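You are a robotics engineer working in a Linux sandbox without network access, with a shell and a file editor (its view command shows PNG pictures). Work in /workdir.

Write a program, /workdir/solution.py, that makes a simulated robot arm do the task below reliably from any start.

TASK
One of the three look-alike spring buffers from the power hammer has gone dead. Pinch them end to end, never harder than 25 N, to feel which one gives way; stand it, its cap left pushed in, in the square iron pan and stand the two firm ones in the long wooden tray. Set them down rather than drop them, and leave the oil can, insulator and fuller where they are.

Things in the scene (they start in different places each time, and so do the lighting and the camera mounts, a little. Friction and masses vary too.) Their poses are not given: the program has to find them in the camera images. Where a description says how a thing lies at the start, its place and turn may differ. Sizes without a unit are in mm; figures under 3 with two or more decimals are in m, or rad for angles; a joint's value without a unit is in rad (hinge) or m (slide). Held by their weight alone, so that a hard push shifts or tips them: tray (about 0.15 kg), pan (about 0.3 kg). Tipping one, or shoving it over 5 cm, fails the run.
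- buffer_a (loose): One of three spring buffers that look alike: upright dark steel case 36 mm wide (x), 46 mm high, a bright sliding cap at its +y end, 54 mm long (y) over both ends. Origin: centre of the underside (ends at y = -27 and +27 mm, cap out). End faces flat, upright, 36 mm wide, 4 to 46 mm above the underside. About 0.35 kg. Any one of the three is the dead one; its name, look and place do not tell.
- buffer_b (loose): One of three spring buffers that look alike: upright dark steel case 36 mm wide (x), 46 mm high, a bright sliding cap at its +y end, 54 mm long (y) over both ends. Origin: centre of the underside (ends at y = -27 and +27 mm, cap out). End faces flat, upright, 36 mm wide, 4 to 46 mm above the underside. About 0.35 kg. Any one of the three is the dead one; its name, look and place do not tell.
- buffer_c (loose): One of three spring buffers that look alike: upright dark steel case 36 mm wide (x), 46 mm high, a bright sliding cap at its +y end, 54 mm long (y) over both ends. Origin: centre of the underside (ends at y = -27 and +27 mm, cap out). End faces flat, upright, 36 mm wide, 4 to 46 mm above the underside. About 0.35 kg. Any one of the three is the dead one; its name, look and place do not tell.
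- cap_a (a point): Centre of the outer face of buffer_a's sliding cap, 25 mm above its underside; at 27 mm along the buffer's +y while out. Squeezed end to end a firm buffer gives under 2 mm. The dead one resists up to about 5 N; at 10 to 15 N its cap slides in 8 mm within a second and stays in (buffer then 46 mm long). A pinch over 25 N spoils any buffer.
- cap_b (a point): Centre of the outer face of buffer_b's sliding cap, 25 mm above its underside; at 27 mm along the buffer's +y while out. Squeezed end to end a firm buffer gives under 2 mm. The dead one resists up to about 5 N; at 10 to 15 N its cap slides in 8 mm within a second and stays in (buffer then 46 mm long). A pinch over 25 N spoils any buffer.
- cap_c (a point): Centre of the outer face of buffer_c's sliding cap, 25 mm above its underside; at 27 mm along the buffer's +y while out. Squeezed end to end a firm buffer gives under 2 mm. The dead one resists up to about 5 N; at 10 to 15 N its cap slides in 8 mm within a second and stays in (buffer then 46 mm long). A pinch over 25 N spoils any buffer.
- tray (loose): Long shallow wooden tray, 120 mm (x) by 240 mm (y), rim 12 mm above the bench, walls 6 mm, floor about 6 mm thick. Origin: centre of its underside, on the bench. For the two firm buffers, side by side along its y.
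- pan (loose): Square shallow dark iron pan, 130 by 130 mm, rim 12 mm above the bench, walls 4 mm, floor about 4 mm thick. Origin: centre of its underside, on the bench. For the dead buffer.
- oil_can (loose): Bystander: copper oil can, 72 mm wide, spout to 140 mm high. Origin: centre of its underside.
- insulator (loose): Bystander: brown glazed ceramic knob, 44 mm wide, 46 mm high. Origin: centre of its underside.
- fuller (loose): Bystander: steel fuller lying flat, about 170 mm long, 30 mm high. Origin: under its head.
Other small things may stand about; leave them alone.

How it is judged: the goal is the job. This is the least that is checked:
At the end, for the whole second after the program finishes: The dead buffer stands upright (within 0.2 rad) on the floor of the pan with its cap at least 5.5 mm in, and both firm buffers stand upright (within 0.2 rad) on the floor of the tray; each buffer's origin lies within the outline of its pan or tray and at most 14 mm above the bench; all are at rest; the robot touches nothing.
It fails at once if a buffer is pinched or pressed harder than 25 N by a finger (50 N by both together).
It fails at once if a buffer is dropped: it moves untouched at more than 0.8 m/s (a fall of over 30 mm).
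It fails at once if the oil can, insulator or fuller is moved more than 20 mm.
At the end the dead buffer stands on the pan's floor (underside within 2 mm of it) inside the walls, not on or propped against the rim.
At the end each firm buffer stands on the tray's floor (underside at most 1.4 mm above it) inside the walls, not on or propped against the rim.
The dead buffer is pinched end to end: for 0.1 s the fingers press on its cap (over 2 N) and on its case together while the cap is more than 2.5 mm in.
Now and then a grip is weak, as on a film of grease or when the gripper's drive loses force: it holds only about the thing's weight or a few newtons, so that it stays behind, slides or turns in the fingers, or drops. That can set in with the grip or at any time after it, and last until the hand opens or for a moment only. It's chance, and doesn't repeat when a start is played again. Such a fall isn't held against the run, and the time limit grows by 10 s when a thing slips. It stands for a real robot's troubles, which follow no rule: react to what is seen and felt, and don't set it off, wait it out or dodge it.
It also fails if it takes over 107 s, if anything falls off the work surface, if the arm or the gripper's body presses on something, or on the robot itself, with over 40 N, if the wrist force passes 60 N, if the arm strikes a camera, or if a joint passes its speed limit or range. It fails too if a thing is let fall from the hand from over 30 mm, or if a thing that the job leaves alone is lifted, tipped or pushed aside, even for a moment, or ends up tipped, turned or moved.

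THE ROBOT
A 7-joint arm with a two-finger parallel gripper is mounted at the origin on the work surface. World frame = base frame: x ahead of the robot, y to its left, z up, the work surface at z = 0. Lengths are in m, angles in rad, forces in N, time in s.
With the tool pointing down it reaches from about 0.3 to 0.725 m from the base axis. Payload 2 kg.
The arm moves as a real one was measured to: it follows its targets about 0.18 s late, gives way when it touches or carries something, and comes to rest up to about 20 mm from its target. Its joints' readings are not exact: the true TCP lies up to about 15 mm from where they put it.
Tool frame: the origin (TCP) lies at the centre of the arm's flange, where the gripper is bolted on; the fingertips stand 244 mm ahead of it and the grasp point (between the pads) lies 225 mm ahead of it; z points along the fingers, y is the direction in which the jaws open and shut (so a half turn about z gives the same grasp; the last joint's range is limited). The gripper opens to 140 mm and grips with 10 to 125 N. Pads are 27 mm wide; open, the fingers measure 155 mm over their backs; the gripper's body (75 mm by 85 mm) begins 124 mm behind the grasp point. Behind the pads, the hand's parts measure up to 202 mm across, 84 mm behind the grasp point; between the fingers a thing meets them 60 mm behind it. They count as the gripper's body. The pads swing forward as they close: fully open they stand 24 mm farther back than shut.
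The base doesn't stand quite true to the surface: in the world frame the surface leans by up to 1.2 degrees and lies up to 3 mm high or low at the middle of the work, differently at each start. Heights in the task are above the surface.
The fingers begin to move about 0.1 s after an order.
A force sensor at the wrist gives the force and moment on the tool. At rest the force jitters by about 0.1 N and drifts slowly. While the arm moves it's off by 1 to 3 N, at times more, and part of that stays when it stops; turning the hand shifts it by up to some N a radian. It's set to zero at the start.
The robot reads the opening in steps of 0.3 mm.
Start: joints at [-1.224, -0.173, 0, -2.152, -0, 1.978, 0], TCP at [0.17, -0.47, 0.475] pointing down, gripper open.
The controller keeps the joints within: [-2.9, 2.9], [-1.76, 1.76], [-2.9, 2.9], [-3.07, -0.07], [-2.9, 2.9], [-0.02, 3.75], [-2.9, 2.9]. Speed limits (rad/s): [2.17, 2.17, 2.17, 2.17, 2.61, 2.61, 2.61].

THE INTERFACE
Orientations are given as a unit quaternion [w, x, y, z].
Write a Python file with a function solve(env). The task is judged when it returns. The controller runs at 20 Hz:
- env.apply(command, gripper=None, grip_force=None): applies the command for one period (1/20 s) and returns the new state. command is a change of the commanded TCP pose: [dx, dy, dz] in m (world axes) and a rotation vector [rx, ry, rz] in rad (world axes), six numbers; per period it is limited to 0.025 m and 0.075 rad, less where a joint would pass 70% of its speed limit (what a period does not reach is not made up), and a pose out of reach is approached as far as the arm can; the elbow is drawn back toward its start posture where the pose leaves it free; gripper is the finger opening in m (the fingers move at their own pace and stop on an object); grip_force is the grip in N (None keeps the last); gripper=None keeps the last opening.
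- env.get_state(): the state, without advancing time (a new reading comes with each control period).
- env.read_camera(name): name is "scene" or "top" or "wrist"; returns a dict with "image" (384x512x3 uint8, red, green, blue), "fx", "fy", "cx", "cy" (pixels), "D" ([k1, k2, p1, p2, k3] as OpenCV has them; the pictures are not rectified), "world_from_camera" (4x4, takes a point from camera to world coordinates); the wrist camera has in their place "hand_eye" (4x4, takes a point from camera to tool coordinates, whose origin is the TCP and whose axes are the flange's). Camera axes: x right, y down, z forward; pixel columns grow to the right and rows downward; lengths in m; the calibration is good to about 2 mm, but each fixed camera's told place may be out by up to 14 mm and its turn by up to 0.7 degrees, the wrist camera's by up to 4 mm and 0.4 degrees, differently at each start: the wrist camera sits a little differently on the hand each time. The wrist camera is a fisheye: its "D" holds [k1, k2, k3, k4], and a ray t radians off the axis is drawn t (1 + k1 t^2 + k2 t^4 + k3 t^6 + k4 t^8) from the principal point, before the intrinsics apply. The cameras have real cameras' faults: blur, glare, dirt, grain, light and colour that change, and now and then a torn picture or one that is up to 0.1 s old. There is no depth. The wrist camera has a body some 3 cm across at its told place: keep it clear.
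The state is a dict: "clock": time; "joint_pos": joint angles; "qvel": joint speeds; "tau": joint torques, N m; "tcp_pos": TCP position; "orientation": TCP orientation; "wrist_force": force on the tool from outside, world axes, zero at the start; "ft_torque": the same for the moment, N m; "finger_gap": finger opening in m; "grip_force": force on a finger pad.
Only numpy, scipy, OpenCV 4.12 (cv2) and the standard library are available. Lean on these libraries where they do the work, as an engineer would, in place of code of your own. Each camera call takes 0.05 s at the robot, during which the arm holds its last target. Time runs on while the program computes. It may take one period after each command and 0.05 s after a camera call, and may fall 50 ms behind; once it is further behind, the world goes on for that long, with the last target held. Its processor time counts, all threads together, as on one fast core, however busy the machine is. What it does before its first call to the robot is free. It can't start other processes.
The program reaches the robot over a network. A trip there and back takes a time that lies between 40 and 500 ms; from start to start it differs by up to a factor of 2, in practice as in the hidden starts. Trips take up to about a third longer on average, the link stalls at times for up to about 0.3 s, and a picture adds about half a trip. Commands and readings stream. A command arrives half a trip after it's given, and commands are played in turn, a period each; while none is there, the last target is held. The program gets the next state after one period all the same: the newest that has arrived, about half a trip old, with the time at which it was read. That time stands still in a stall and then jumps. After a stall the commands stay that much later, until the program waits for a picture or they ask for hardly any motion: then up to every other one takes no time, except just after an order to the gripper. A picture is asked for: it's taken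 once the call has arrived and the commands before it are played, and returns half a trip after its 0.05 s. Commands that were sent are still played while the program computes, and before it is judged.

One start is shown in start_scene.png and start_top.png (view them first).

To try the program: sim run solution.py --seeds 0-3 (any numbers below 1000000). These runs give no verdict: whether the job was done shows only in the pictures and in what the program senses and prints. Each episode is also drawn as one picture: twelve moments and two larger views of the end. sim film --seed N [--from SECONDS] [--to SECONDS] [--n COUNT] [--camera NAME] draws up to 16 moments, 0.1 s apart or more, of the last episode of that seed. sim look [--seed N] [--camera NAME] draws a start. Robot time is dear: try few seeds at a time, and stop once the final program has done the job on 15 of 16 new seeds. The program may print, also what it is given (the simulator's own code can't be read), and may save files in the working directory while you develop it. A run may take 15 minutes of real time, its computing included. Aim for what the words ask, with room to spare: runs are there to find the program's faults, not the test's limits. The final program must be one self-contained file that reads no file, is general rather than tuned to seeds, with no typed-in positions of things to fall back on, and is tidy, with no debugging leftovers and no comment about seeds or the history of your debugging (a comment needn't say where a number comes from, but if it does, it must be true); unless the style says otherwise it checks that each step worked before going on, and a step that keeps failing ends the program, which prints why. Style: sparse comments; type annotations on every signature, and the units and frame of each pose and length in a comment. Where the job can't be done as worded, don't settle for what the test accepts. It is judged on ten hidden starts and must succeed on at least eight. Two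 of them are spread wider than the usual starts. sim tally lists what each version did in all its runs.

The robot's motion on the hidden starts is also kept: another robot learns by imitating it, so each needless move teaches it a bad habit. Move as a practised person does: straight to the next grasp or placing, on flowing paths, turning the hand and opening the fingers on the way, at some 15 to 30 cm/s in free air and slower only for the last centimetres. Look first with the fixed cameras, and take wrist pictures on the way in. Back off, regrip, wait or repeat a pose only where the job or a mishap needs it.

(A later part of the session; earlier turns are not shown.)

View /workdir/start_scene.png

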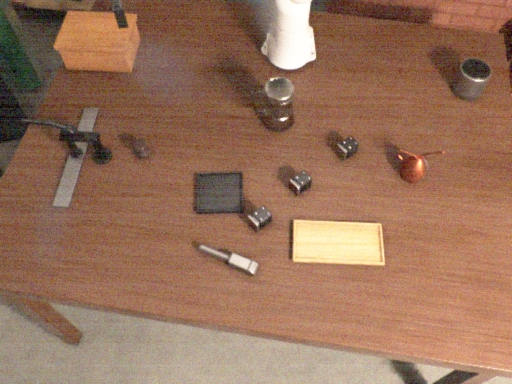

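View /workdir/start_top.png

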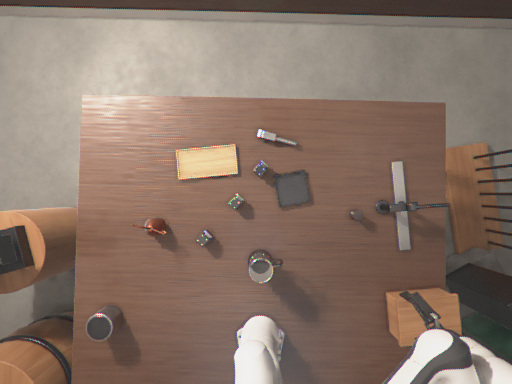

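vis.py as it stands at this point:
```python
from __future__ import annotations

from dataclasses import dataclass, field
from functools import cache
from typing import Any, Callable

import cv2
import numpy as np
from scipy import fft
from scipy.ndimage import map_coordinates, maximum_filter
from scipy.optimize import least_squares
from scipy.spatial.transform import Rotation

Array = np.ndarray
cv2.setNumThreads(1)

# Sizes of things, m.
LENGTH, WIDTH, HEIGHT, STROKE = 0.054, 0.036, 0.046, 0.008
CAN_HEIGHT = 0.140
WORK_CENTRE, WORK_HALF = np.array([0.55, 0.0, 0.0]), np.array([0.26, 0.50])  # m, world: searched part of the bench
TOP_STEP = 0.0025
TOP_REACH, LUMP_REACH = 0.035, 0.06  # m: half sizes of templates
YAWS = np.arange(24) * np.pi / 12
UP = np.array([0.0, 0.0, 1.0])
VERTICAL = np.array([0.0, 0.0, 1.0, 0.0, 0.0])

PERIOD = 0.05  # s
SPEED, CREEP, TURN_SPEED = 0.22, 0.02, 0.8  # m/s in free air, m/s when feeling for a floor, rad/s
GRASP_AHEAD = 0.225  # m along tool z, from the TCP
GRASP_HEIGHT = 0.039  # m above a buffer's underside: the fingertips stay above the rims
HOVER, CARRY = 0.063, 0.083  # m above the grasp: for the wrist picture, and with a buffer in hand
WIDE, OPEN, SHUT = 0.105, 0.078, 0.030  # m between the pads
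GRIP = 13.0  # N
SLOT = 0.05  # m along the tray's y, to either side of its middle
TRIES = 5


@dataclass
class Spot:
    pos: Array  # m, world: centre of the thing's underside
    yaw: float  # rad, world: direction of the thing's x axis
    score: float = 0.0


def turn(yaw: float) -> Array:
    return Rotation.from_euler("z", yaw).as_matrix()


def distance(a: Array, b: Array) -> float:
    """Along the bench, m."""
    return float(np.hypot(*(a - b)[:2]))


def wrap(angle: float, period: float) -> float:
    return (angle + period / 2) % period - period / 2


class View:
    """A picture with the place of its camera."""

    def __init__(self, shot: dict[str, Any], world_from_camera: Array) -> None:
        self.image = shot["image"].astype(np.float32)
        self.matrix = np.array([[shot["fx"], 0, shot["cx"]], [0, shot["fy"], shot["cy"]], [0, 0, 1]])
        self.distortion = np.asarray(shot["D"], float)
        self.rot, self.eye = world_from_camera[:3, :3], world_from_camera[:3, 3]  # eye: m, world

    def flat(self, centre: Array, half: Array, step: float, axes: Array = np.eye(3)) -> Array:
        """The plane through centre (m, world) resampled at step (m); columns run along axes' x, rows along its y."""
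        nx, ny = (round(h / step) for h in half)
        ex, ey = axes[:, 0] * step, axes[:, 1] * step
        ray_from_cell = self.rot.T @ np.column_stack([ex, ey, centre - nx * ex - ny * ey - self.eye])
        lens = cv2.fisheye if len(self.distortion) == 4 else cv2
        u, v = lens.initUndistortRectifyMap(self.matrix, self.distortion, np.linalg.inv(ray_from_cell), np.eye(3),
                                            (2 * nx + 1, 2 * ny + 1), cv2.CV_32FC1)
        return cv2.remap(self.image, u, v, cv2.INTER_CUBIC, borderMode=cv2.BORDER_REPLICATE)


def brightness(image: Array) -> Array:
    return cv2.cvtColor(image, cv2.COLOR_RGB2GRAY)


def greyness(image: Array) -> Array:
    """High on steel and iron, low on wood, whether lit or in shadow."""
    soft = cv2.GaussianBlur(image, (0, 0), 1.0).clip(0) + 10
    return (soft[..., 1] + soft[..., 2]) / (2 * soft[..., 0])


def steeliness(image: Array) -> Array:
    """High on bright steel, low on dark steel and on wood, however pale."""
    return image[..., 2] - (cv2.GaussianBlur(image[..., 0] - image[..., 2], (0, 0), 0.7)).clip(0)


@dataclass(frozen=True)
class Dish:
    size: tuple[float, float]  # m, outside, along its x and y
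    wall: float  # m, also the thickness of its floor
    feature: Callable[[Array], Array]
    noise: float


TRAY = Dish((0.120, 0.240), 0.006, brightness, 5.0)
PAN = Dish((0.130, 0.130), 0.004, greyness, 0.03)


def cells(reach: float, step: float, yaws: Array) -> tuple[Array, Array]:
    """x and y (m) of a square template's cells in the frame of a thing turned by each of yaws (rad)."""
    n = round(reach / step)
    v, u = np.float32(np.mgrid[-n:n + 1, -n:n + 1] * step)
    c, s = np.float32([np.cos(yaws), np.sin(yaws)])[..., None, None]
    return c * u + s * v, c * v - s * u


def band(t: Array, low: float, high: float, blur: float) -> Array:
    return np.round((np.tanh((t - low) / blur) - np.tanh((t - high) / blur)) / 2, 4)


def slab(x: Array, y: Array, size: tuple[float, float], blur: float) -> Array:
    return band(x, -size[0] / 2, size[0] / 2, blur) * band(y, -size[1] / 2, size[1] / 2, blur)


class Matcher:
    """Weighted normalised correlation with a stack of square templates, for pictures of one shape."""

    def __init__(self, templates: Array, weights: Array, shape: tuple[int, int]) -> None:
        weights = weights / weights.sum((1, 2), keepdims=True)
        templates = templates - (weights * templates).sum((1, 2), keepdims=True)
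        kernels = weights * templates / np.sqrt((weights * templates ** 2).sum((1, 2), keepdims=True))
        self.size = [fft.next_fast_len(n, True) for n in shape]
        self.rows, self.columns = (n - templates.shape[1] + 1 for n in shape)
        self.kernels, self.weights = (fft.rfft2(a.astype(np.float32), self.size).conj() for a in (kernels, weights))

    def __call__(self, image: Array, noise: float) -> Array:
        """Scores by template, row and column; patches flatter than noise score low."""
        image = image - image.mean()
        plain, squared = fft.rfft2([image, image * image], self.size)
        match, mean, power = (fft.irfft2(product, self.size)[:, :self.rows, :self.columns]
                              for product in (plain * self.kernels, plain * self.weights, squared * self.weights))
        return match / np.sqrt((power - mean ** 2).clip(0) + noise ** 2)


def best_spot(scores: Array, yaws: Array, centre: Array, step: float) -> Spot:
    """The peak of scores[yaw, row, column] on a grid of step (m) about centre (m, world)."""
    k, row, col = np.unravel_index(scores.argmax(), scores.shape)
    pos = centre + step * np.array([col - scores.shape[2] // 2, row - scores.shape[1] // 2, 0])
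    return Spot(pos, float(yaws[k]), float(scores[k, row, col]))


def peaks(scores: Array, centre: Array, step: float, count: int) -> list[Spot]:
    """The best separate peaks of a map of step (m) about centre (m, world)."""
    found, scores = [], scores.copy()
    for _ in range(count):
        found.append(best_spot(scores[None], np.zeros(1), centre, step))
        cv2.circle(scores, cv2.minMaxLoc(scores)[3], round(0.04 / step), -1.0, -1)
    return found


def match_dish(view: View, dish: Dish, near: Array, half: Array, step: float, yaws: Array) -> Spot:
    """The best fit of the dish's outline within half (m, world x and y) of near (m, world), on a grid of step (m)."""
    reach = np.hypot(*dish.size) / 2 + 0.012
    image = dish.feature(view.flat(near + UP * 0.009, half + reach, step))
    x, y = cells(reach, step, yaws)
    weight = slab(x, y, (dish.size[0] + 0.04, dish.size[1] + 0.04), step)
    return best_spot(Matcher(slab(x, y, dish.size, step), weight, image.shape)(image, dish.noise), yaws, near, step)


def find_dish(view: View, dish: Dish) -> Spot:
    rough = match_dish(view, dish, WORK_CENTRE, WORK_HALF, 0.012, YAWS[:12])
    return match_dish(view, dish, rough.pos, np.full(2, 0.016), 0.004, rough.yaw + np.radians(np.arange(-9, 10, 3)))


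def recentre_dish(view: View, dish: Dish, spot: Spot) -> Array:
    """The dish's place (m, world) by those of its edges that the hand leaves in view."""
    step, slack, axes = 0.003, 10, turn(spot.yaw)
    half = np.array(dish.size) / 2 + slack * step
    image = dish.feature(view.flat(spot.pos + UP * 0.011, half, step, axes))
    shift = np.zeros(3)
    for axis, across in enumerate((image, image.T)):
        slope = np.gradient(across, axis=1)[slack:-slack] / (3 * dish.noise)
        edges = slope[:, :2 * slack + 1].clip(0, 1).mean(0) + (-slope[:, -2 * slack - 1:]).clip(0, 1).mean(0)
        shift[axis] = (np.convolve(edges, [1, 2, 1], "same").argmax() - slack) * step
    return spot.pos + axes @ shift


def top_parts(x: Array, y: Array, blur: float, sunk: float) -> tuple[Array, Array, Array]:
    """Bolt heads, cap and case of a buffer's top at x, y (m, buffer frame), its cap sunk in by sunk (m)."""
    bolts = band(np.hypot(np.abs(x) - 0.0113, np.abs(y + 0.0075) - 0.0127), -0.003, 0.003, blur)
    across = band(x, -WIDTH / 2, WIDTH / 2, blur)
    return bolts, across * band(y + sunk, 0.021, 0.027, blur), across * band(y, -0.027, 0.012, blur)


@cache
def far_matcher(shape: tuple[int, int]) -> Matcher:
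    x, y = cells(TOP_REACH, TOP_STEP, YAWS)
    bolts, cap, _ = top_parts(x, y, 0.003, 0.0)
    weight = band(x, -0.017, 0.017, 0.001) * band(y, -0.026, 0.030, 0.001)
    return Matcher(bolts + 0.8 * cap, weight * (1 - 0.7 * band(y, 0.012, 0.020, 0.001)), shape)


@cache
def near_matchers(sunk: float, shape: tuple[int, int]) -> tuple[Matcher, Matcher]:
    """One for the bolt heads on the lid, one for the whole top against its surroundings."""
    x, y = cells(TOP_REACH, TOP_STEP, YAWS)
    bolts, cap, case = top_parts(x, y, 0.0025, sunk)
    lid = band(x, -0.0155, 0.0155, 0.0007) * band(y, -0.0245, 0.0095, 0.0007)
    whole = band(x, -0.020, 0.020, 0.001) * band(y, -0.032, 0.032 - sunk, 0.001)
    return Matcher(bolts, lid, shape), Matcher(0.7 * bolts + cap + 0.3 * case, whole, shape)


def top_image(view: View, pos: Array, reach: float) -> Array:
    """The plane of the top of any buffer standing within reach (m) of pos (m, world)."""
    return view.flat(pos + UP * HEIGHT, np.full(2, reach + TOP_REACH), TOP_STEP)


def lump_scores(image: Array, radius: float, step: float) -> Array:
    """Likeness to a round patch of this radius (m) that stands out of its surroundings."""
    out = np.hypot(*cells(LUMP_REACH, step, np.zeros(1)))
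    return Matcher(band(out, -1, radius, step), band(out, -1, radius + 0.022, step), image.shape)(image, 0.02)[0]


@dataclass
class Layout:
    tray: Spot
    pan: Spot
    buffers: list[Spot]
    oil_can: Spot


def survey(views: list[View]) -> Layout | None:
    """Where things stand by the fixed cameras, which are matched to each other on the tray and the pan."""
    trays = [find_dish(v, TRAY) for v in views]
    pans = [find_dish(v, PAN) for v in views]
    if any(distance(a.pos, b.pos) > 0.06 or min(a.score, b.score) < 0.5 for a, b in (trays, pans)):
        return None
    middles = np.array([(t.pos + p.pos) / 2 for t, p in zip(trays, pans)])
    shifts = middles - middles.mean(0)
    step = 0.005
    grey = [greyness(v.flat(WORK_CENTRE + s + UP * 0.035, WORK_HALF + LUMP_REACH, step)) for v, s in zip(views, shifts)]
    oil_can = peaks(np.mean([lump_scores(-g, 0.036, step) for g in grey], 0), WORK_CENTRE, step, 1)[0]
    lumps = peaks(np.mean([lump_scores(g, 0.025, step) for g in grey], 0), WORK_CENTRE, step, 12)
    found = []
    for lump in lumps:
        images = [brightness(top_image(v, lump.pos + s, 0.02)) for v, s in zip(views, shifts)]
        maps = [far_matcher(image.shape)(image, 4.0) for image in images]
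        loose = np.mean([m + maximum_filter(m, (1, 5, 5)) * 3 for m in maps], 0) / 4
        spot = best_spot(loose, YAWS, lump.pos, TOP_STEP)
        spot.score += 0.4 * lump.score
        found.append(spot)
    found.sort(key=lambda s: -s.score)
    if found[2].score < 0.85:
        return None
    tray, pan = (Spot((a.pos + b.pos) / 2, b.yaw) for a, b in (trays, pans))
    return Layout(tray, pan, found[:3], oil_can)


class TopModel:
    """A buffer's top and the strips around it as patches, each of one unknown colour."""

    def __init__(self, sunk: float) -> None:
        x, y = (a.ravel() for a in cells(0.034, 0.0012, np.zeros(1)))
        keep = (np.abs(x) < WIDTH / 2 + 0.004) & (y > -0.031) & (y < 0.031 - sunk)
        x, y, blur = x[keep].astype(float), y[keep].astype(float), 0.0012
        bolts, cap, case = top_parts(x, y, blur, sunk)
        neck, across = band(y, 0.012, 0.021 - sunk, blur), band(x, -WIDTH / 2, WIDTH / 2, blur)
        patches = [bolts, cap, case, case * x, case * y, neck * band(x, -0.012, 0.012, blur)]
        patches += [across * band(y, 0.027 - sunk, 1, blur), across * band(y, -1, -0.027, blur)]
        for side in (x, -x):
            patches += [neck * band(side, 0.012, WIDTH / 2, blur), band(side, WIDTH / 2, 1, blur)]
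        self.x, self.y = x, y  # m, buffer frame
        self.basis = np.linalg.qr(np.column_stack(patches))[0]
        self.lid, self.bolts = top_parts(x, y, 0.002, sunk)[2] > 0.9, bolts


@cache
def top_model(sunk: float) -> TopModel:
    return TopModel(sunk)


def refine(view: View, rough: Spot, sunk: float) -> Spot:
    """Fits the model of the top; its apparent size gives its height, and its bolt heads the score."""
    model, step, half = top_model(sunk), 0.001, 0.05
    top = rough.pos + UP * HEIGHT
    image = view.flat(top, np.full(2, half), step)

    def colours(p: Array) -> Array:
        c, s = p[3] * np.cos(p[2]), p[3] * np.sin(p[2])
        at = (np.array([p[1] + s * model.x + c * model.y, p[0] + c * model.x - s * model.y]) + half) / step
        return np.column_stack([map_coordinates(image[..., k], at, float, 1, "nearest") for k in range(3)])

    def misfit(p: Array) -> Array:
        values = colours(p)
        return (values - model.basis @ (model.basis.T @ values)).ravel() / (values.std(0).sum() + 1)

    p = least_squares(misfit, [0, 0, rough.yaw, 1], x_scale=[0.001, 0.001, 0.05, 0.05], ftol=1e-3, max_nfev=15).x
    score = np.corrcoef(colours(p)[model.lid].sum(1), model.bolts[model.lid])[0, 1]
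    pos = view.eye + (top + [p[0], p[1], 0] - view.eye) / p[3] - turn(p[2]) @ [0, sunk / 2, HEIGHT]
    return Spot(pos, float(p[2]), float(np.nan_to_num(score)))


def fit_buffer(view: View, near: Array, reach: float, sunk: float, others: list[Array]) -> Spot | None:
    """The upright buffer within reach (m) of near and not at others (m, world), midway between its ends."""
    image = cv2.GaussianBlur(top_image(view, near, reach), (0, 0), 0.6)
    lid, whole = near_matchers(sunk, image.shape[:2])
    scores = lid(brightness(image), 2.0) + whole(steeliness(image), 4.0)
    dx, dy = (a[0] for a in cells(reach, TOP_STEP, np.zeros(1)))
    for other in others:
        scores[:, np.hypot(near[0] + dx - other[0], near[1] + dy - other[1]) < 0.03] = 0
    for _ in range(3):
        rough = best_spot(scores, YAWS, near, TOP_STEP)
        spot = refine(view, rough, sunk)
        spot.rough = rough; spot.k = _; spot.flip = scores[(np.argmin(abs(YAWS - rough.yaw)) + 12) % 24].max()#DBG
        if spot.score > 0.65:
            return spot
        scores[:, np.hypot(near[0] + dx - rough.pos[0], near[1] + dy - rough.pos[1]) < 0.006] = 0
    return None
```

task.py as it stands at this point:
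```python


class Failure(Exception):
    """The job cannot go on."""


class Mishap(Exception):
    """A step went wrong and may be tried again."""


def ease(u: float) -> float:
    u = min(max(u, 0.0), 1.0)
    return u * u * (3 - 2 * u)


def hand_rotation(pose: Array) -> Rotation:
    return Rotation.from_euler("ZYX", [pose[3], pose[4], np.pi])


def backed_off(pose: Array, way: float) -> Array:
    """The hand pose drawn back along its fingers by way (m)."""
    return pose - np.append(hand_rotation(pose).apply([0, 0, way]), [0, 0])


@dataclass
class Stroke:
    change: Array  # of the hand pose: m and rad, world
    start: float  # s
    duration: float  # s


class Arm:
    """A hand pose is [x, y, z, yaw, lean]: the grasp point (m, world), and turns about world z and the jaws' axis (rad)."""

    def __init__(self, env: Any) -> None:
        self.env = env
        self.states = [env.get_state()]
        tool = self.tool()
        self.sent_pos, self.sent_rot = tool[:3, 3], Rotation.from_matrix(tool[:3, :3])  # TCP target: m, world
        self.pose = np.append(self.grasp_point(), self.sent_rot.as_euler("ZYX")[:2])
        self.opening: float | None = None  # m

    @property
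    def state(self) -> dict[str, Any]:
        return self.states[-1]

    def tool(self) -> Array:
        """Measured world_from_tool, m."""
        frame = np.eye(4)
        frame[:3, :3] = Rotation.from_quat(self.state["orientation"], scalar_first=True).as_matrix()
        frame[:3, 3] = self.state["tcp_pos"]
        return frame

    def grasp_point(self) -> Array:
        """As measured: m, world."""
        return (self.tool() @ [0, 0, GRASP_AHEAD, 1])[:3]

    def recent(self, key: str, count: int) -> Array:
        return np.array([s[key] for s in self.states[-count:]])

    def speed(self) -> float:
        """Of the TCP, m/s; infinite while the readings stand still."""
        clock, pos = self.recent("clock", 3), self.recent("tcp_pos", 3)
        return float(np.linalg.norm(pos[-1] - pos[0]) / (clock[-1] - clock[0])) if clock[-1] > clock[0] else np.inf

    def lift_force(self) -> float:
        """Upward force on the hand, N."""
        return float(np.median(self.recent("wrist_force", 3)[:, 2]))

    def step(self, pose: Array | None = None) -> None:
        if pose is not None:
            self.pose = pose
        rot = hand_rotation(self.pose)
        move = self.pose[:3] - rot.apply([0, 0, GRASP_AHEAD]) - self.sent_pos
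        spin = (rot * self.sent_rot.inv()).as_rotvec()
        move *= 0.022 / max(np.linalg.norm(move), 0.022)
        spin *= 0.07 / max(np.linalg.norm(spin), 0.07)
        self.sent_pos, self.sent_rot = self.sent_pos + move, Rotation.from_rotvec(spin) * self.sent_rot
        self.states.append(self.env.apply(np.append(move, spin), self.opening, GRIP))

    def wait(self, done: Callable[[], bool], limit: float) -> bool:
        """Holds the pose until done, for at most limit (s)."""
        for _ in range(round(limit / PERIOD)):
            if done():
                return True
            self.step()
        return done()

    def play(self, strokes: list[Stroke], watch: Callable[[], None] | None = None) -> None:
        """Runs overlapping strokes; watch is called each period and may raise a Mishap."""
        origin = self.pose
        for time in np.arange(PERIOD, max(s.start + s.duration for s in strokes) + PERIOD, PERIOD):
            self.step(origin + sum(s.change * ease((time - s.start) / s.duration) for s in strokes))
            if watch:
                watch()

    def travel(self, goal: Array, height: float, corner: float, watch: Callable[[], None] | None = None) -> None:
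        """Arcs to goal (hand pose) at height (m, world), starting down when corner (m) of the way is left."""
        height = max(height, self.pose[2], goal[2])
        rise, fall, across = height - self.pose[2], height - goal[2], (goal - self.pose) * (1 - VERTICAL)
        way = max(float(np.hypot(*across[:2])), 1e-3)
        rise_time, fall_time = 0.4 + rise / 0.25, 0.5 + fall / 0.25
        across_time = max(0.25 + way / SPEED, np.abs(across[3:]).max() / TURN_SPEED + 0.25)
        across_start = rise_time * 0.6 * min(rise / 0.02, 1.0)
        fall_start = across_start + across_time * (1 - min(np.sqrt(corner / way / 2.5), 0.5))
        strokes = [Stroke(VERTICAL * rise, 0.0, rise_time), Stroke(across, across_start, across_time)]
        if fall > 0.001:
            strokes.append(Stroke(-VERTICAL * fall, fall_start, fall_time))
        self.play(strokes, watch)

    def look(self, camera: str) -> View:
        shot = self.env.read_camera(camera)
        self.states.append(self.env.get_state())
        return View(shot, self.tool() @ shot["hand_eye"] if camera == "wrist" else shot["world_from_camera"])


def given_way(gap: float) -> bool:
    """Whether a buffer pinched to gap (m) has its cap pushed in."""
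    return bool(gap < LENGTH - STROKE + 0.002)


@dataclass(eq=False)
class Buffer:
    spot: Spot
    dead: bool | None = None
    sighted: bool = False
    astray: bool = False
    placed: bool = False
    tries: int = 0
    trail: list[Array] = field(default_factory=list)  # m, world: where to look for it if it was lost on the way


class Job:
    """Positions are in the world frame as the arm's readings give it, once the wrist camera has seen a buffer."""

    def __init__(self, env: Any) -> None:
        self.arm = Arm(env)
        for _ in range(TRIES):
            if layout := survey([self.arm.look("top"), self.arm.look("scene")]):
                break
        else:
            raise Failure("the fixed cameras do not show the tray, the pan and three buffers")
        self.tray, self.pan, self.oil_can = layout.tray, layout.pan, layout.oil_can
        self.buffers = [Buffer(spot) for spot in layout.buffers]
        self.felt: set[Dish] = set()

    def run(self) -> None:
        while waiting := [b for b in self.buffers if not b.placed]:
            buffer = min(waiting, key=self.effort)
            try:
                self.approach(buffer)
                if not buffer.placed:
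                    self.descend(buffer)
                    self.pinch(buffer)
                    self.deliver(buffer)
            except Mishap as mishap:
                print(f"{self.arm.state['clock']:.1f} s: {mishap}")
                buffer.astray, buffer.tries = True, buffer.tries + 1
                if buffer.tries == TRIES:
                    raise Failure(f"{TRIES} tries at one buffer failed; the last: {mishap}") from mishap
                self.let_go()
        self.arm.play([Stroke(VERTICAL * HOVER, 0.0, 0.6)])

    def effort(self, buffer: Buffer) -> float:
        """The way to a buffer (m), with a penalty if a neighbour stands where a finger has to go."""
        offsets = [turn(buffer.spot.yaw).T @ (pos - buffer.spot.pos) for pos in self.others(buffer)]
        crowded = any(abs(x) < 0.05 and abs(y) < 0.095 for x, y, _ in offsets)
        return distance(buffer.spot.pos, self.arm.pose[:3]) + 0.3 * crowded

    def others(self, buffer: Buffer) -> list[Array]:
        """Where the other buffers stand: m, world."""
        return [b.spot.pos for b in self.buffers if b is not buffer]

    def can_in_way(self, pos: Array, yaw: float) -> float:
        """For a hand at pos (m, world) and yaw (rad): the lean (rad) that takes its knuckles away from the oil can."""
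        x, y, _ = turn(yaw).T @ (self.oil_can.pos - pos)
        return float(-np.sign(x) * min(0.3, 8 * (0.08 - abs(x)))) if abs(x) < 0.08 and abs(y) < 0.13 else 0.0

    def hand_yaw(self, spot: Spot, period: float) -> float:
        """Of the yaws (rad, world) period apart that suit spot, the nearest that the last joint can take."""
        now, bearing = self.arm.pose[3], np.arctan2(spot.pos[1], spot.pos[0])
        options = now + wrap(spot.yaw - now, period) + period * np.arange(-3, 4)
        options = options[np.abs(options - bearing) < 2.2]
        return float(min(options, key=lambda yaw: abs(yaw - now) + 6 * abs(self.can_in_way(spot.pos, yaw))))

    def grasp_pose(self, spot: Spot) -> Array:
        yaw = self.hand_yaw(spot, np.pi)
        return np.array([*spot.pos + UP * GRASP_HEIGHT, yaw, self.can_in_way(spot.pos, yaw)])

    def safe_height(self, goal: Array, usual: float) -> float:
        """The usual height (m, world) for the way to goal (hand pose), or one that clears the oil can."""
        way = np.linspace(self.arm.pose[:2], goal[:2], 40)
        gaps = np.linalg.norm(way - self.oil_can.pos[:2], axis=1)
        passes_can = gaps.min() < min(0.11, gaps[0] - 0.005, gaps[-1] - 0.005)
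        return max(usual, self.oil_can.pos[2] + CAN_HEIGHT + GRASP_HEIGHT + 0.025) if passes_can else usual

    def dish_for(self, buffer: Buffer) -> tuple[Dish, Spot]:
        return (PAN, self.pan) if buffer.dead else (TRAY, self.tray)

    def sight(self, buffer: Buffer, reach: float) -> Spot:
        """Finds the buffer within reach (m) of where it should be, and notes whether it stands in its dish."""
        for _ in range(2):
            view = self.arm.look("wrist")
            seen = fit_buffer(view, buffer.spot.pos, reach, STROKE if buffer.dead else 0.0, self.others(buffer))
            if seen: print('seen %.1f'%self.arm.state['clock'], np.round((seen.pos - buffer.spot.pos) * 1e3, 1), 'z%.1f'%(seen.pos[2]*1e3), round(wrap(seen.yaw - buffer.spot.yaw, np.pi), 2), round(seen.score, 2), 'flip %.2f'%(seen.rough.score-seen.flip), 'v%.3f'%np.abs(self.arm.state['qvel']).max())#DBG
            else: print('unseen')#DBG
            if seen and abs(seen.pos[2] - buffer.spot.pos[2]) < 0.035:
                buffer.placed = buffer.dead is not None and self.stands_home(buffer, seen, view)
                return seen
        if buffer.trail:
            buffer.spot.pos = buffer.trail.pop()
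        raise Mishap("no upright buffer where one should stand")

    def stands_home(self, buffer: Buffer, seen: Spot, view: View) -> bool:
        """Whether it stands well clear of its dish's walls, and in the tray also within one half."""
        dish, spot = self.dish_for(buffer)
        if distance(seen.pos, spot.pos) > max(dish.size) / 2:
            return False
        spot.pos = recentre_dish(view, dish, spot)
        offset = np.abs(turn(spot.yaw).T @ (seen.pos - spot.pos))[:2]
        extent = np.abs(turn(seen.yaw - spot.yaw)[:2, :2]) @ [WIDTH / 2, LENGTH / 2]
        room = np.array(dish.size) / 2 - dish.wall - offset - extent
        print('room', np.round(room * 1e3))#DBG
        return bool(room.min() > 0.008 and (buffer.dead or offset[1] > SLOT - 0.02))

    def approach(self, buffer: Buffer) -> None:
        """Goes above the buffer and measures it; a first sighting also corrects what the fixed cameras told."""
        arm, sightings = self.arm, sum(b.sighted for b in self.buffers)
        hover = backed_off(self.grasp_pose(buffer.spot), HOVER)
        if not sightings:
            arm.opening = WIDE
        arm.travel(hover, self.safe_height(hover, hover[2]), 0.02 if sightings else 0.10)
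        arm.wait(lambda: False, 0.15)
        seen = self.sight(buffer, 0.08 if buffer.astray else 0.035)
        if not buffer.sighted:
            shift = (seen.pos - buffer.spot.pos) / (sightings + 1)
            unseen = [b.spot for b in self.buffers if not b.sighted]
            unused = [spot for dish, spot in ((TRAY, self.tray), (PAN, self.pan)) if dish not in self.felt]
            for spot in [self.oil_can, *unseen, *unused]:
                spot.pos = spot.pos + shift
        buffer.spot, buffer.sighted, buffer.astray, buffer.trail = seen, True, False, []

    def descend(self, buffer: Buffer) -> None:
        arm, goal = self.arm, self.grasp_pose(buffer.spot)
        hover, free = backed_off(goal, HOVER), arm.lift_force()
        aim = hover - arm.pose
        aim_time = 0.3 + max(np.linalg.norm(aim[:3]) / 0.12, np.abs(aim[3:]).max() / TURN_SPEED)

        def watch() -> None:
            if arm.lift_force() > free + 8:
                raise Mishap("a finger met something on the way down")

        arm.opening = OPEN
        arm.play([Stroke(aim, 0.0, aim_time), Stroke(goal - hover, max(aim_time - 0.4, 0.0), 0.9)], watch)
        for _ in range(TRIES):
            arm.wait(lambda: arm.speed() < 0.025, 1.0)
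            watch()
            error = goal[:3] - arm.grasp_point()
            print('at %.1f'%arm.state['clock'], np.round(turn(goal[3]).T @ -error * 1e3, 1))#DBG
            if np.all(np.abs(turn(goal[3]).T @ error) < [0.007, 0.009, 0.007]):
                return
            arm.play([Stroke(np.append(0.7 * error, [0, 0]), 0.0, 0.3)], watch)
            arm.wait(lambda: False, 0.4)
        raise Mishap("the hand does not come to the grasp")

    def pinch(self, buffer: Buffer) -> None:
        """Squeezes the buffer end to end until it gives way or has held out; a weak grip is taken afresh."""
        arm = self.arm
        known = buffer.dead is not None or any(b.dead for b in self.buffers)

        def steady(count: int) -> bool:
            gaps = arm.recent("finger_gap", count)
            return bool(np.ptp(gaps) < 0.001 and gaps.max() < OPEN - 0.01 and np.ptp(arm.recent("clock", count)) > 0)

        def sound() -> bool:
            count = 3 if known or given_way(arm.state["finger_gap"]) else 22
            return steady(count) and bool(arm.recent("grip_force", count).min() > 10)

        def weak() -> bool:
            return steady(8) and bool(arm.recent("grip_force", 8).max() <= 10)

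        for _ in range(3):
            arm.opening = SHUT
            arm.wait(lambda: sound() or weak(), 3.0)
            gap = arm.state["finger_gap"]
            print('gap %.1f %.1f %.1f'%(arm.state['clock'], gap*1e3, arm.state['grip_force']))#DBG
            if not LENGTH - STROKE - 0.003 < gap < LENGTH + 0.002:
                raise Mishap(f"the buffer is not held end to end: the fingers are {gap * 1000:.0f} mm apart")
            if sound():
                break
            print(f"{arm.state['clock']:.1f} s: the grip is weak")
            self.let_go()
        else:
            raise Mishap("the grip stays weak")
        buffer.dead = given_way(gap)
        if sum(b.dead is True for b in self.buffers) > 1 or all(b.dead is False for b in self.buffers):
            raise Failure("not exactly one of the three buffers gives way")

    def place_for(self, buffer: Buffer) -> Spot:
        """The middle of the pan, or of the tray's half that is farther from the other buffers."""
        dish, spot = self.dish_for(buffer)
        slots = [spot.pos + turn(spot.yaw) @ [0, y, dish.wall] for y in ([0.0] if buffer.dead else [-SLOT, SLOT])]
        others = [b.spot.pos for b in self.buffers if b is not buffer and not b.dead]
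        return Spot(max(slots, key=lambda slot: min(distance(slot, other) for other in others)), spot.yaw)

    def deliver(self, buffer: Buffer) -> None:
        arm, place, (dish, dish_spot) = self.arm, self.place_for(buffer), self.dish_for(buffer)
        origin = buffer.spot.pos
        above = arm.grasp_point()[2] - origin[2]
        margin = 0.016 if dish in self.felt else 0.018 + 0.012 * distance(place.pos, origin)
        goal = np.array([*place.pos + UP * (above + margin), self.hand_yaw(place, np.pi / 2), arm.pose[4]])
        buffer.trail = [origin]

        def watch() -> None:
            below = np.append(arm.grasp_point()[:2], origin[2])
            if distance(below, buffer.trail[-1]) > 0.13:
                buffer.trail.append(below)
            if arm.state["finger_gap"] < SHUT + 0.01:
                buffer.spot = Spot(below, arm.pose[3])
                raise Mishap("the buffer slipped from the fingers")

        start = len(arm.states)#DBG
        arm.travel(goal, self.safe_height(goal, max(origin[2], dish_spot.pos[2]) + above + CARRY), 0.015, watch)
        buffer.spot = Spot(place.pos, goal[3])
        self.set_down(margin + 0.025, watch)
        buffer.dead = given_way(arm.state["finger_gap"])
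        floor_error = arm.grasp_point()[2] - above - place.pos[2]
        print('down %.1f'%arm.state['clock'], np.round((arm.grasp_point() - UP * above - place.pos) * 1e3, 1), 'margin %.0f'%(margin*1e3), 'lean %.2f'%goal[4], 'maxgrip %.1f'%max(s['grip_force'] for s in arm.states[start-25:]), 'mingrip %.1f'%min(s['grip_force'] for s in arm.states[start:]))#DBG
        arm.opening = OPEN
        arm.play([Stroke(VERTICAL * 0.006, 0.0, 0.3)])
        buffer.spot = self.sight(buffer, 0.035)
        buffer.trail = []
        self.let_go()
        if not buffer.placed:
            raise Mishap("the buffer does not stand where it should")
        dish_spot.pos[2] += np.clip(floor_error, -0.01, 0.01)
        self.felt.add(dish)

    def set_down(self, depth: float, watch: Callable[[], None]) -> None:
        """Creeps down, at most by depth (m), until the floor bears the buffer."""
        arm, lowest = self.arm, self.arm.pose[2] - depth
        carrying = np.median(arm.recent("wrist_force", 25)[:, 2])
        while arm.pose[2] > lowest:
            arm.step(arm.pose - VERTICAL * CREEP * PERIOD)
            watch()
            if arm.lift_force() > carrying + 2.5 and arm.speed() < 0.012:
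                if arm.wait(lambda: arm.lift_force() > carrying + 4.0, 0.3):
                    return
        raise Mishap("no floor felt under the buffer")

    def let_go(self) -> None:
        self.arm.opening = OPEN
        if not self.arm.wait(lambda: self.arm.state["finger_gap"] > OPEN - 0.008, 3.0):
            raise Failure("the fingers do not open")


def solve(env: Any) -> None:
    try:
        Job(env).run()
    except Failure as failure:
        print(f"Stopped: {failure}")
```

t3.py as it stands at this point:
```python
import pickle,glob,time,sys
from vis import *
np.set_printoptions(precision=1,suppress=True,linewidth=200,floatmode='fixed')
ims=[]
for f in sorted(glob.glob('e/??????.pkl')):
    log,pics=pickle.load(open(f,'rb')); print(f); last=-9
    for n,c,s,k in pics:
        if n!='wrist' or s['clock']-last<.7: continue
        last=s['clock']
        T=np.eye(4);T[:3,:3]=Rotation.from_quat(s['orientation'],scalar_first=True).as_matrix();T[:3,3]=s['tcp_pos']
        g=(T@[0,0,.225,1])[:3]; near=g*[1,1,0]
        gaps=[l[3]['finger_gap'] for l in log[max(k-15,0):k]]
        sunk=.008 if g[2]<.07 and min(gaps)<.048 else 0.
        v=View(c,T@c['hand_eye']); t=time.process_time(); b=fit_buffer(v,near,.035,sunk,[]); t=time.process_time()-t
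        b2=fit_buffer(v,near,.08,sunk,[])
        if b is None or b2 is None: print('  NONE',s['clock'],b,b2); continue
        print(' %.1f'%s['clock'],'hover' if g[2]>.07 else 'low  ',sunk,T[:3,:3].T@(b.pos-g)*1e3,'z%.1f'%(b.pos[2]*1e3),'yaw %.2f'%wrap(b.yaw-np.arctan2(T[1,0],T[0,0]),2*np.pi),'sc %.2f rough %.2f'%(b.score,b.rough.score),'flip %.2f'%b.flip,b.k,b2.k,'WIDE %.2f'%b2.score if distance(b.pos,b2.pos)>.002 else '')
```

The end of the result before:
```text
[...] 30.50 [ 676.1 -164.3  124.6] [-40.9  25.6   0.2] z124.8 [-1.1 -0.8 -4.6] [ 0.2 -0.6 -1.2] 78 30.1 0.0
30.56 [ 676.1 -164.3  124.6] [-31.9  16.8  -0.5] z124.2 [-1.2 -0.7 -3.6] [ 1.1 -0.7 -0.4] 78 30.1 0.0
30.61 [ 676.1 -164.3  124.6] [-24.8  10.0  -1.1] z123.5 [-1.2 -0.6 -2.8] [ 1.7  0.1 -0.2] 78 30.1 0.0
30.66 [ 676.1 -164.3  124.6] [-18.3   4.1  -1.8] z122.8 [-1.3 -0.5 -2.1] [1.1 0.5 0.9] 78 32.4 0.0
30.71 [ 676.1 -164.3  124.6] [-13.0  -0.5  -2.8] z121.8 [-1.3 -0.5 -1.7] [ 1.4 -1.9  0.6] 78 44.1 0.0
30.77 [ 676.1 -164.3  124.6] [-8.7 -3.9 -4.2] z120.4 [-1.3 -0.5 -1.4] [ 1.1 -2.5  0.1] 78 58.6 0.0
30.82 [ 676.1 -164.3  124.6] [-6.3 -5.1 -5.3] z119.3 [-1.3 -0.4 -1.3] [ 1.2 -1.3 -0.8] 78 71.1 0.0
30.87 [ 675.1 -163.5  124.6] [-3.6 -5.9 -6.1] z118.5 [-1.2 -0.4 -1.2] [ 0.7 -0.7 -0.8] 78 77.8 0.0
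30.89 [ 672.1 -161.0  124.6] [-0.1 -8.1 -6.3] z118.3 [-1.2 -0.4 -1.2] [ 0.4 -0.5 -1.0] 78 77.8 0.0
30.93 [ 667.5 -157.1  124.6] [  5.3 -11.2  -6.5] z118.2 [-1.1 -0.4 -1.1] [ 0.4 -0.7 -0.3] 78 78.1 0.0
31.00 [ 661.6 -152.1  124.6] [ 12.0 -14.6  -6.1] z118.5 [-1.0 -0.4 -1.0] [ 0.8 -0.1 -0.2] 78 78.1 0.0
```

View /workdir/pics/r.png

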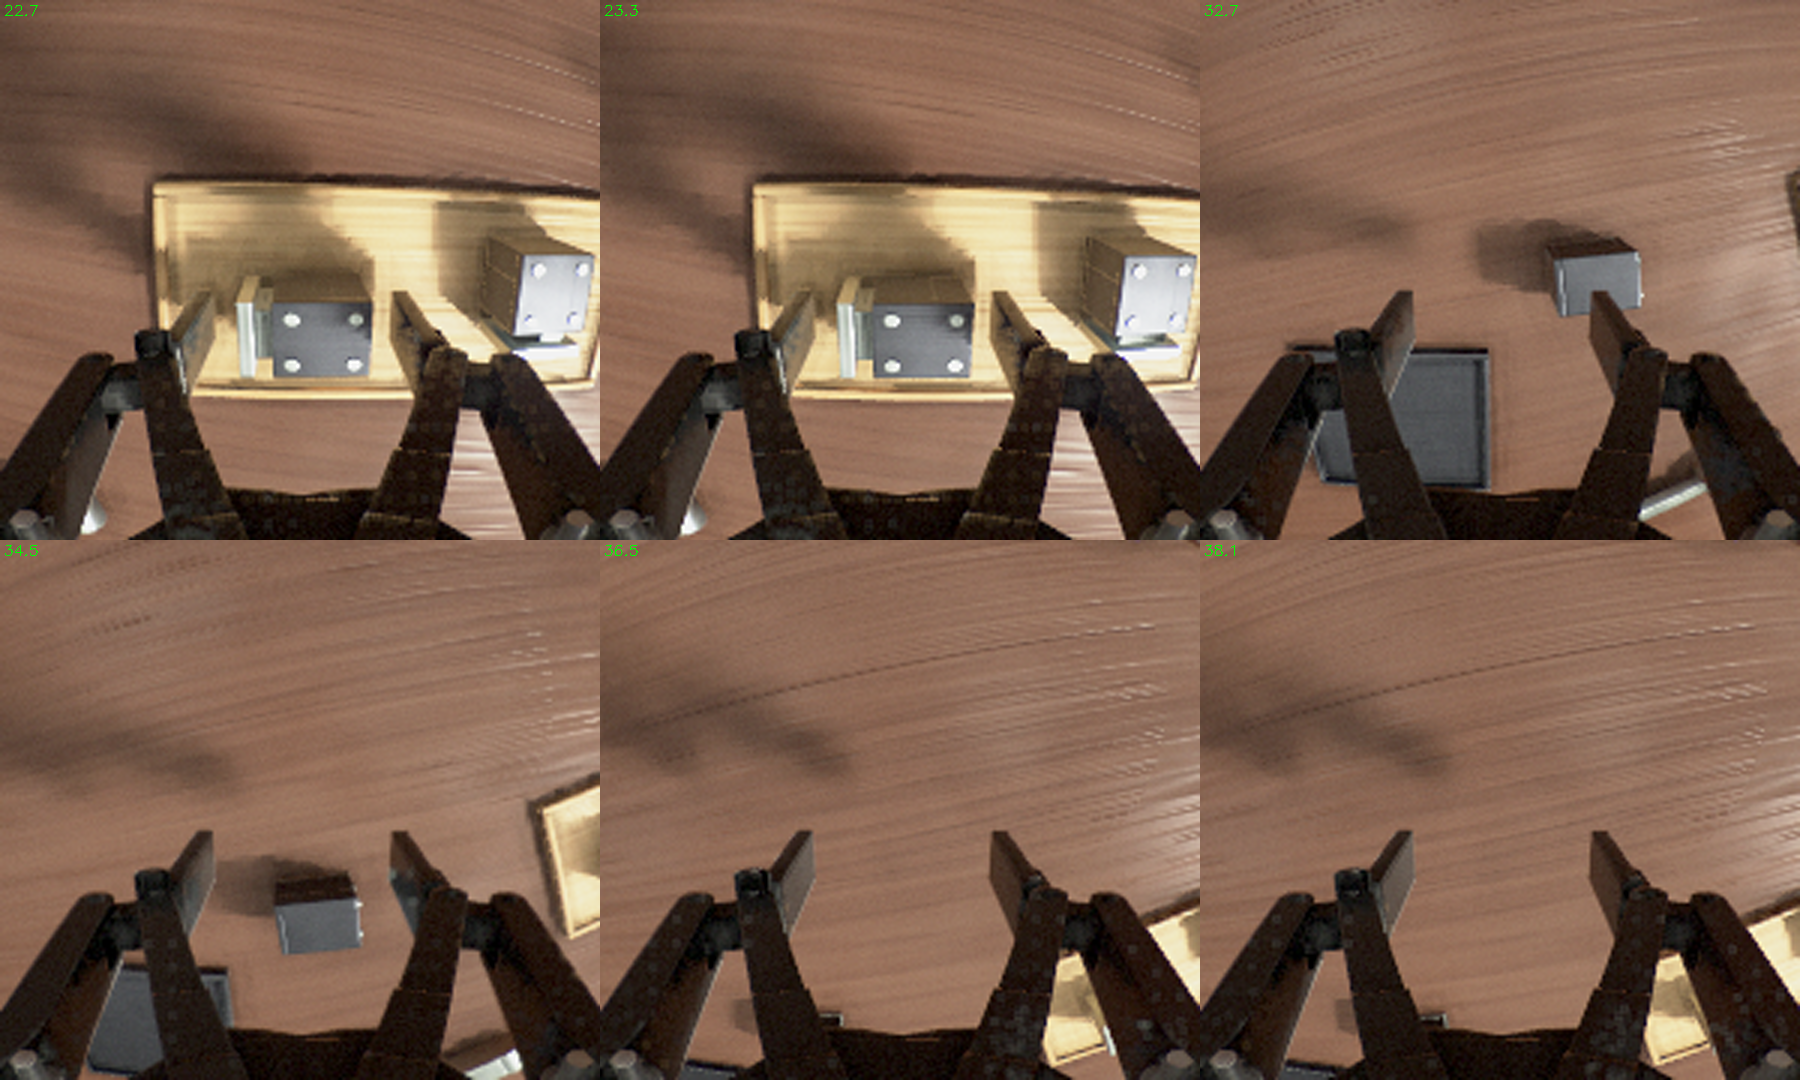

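```bash
cd /workdir; python3 - <<'E'
s=open('vis.py').read()
s=s.replace("        self.lid, self.bolts = top_parts(x, y, 0.002, sunk)[2] > 0.9, bolts\n","""        self.bolts = bolts
        lid = top_parts(x, y, 0.002, sunk)[2] > 0.9
        self.quarters = [lid & (i * x > 0) & (j * (y + 0.0075) > 0) for i in (-1, 1) for j in (-1, 1)]
""")
s=s.replace("    score = np.corrcoef(colours(p)[model.lid].sum(1), model.bolts[model.lid])[0, 1]\n","""    light = colours(p).sum(1)
    score = np.mean([np.corrcoef(light[quarter], model.bolts[quarter])[0, 1] for quarter in model.quarters])
""").replace("GRIP = 13.0","GRIP = 12.5")
open('vis.py','w').write(s)
s=open('task.py').read()
s=s.replace("def sight(self, buffer: Buffer, reach: float) -> Spot:","def sight(self, buffer: Buffer, reach: float) -> Spot | None:")
s=s.replace('''        if buffer.trail:
            buffer.spot.pos = buffer.trail.pop()
        raise Mishap("no upright buffer where one should stand")
''','''        return None
''')
s=s.replace('''        if not sightings:
            arm.opening = WIDE
''','''        if buffer.astray:
            # Each new try looks from elsewhere, as a glint or a finger may hide the bolt heads.
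            hover[:3] += turn(hover[3]) @ [0.03 if buffer.tries % 2 else -0.02, 0, 0.01]
        if buffer.astray or not sightings:
            arm.opening = WIDE
''')
s=s.replace('''        if not buffer.sighted:
            shift''','''        if seen is None:
            if buffer.trail:
                buffer.spot.pos = buffer.trail.pop()
            raise Mishap("no upright buffer where one should stand")
        if not buffer.sighted:
            shift''')
s=s.replace('''        buffer.spot = self.sight(buffer, 0.035)
        buffer.trail = []
''','''        buffer.spot = self.sight(buffer, 0.035) or buffer.spot
''')
s=s.replace('''        dish_spot.pos[2] += np.clip(floor_error, -0.01, 0.01)
        self.felt.add(dish)
''','''        if abs(floor_error) < 0.012:
            dish_spot.pos[2] += floor_error
            self.felt.add(dish)
''')
open('task.py','w').write(s)
E
cat > t5.py <<'E'
import pickle,glob
import vis
from vis import *
true=[];false=[];rng=np.random.default_rng(0)
ref=vis.refine;got=[]
def spy(*a):
    r=ref(*a);got.append(r.score);return r
vis.refine=spy
for f in sorted(glob.glob('e/??????.pkl')):
    log,pics=pickle.load(open(f,'rb'))
    L=survey([View(p[1],p[1]['world_from_camera']) for p in pics[:2]])
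    for n,c,s,k in pics:
        if n!='wrist': continue
        T=np.eye(4);T[:3,:3]=Rotation.from_quat(s['orientation'],scalar_first=True).as_matrix();T[:3,3]=s['tcp_pos']
        g=(T@[0,0,.225,1])[:3]; near=g*[1,1,0]
        gaps=[l[3]['finger_gap'] for l in log[max(k-15,0):k]]
        sunk=.008 if g[2]<.07 and min(gaps)<.048 else 0.
        v=View(c,T@c['hand_eye']); got.clear(); b=fit_buffer(v,near,.05,sunk,[]); true.append((round(max(got),2),f[2:8],round(s['clock'],1)))
        if b and rng.random()<.5:
            got.clear(); r=fit_buffer(v,near,.08,sunk,[b.pos]); false.append((round(max(got),2),f[2:8],round(s['clock'],1),r and round(distance(r.pos,b.pos),3)))
print(len(true),sorted(true)[:20]);print(len(false),sorted(false,key=lambda a:a[0])[-20:])
E
python3 t5.py
```

```text
118 [(0.34, '795bbe', 34.5), (0.39, '795bbe', 37.0), (0.4, '795bbe', 38.5), (0.41, '795bbe', 36.5), (0.42, '795bbe', 32.7), (0.42, '795bbe', 38.1), (0.48, '795bbe', 33.2), (0.56, '795bbe', 34.9), (0.77, '795bbe', 23.3), (0.77, 'd1b04e', 30.2), (0.79, '795bbe', 22.7), (0.83, '541cd3', 6.7), (0.85, '144d23', 31.7), (0.85, 'd1b04e', 7.4), (0.85, 'd1b04e', 36.0), (0.86, 'a425ca', 31.0), (0.87, '6a0109', 29.5), (0.87, '6a0109', 38.2), (0.87, '6a0109', 45.3), (0.87, 'a9ce6e', 10.8)]
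49 [(0.51, 'd1b04e', 26.8, None), (0.55, 'd1b04e', 7.4, None), (0.59, 'd76abf', 22.3, None), (0.61, '795bbe', 25.8, None), (0.61, '90f9de', 25.8, None), (0.61, 'd76abf', 13.5, None), (0.62, '4e86c1', 23.9, None), (0.62, '4e86c1', 30.6, None), (0.62, '541cd3', 30.9, None), (0.62, 'a9ce6e', 28.8, None), (0.63, '90f9de', 15.9, None), (0.63, 'd76abf', 3.8, None), (0.64, '6a0109', 4.3, None), (0.65, '795bbe', 4.5, None), (0.65, '795bbe', 15.2, None), (0.66, '541cd3', 27.3, 0.041), (0.67, '4e86c1', 3.6, 0.028), (0.67, 'a9ce6e', 13.2, 0.038), (0.94, 'a9ce6e', 36.2, 0.078), (0.96, '144d23', 14.1, 0.074)]
```

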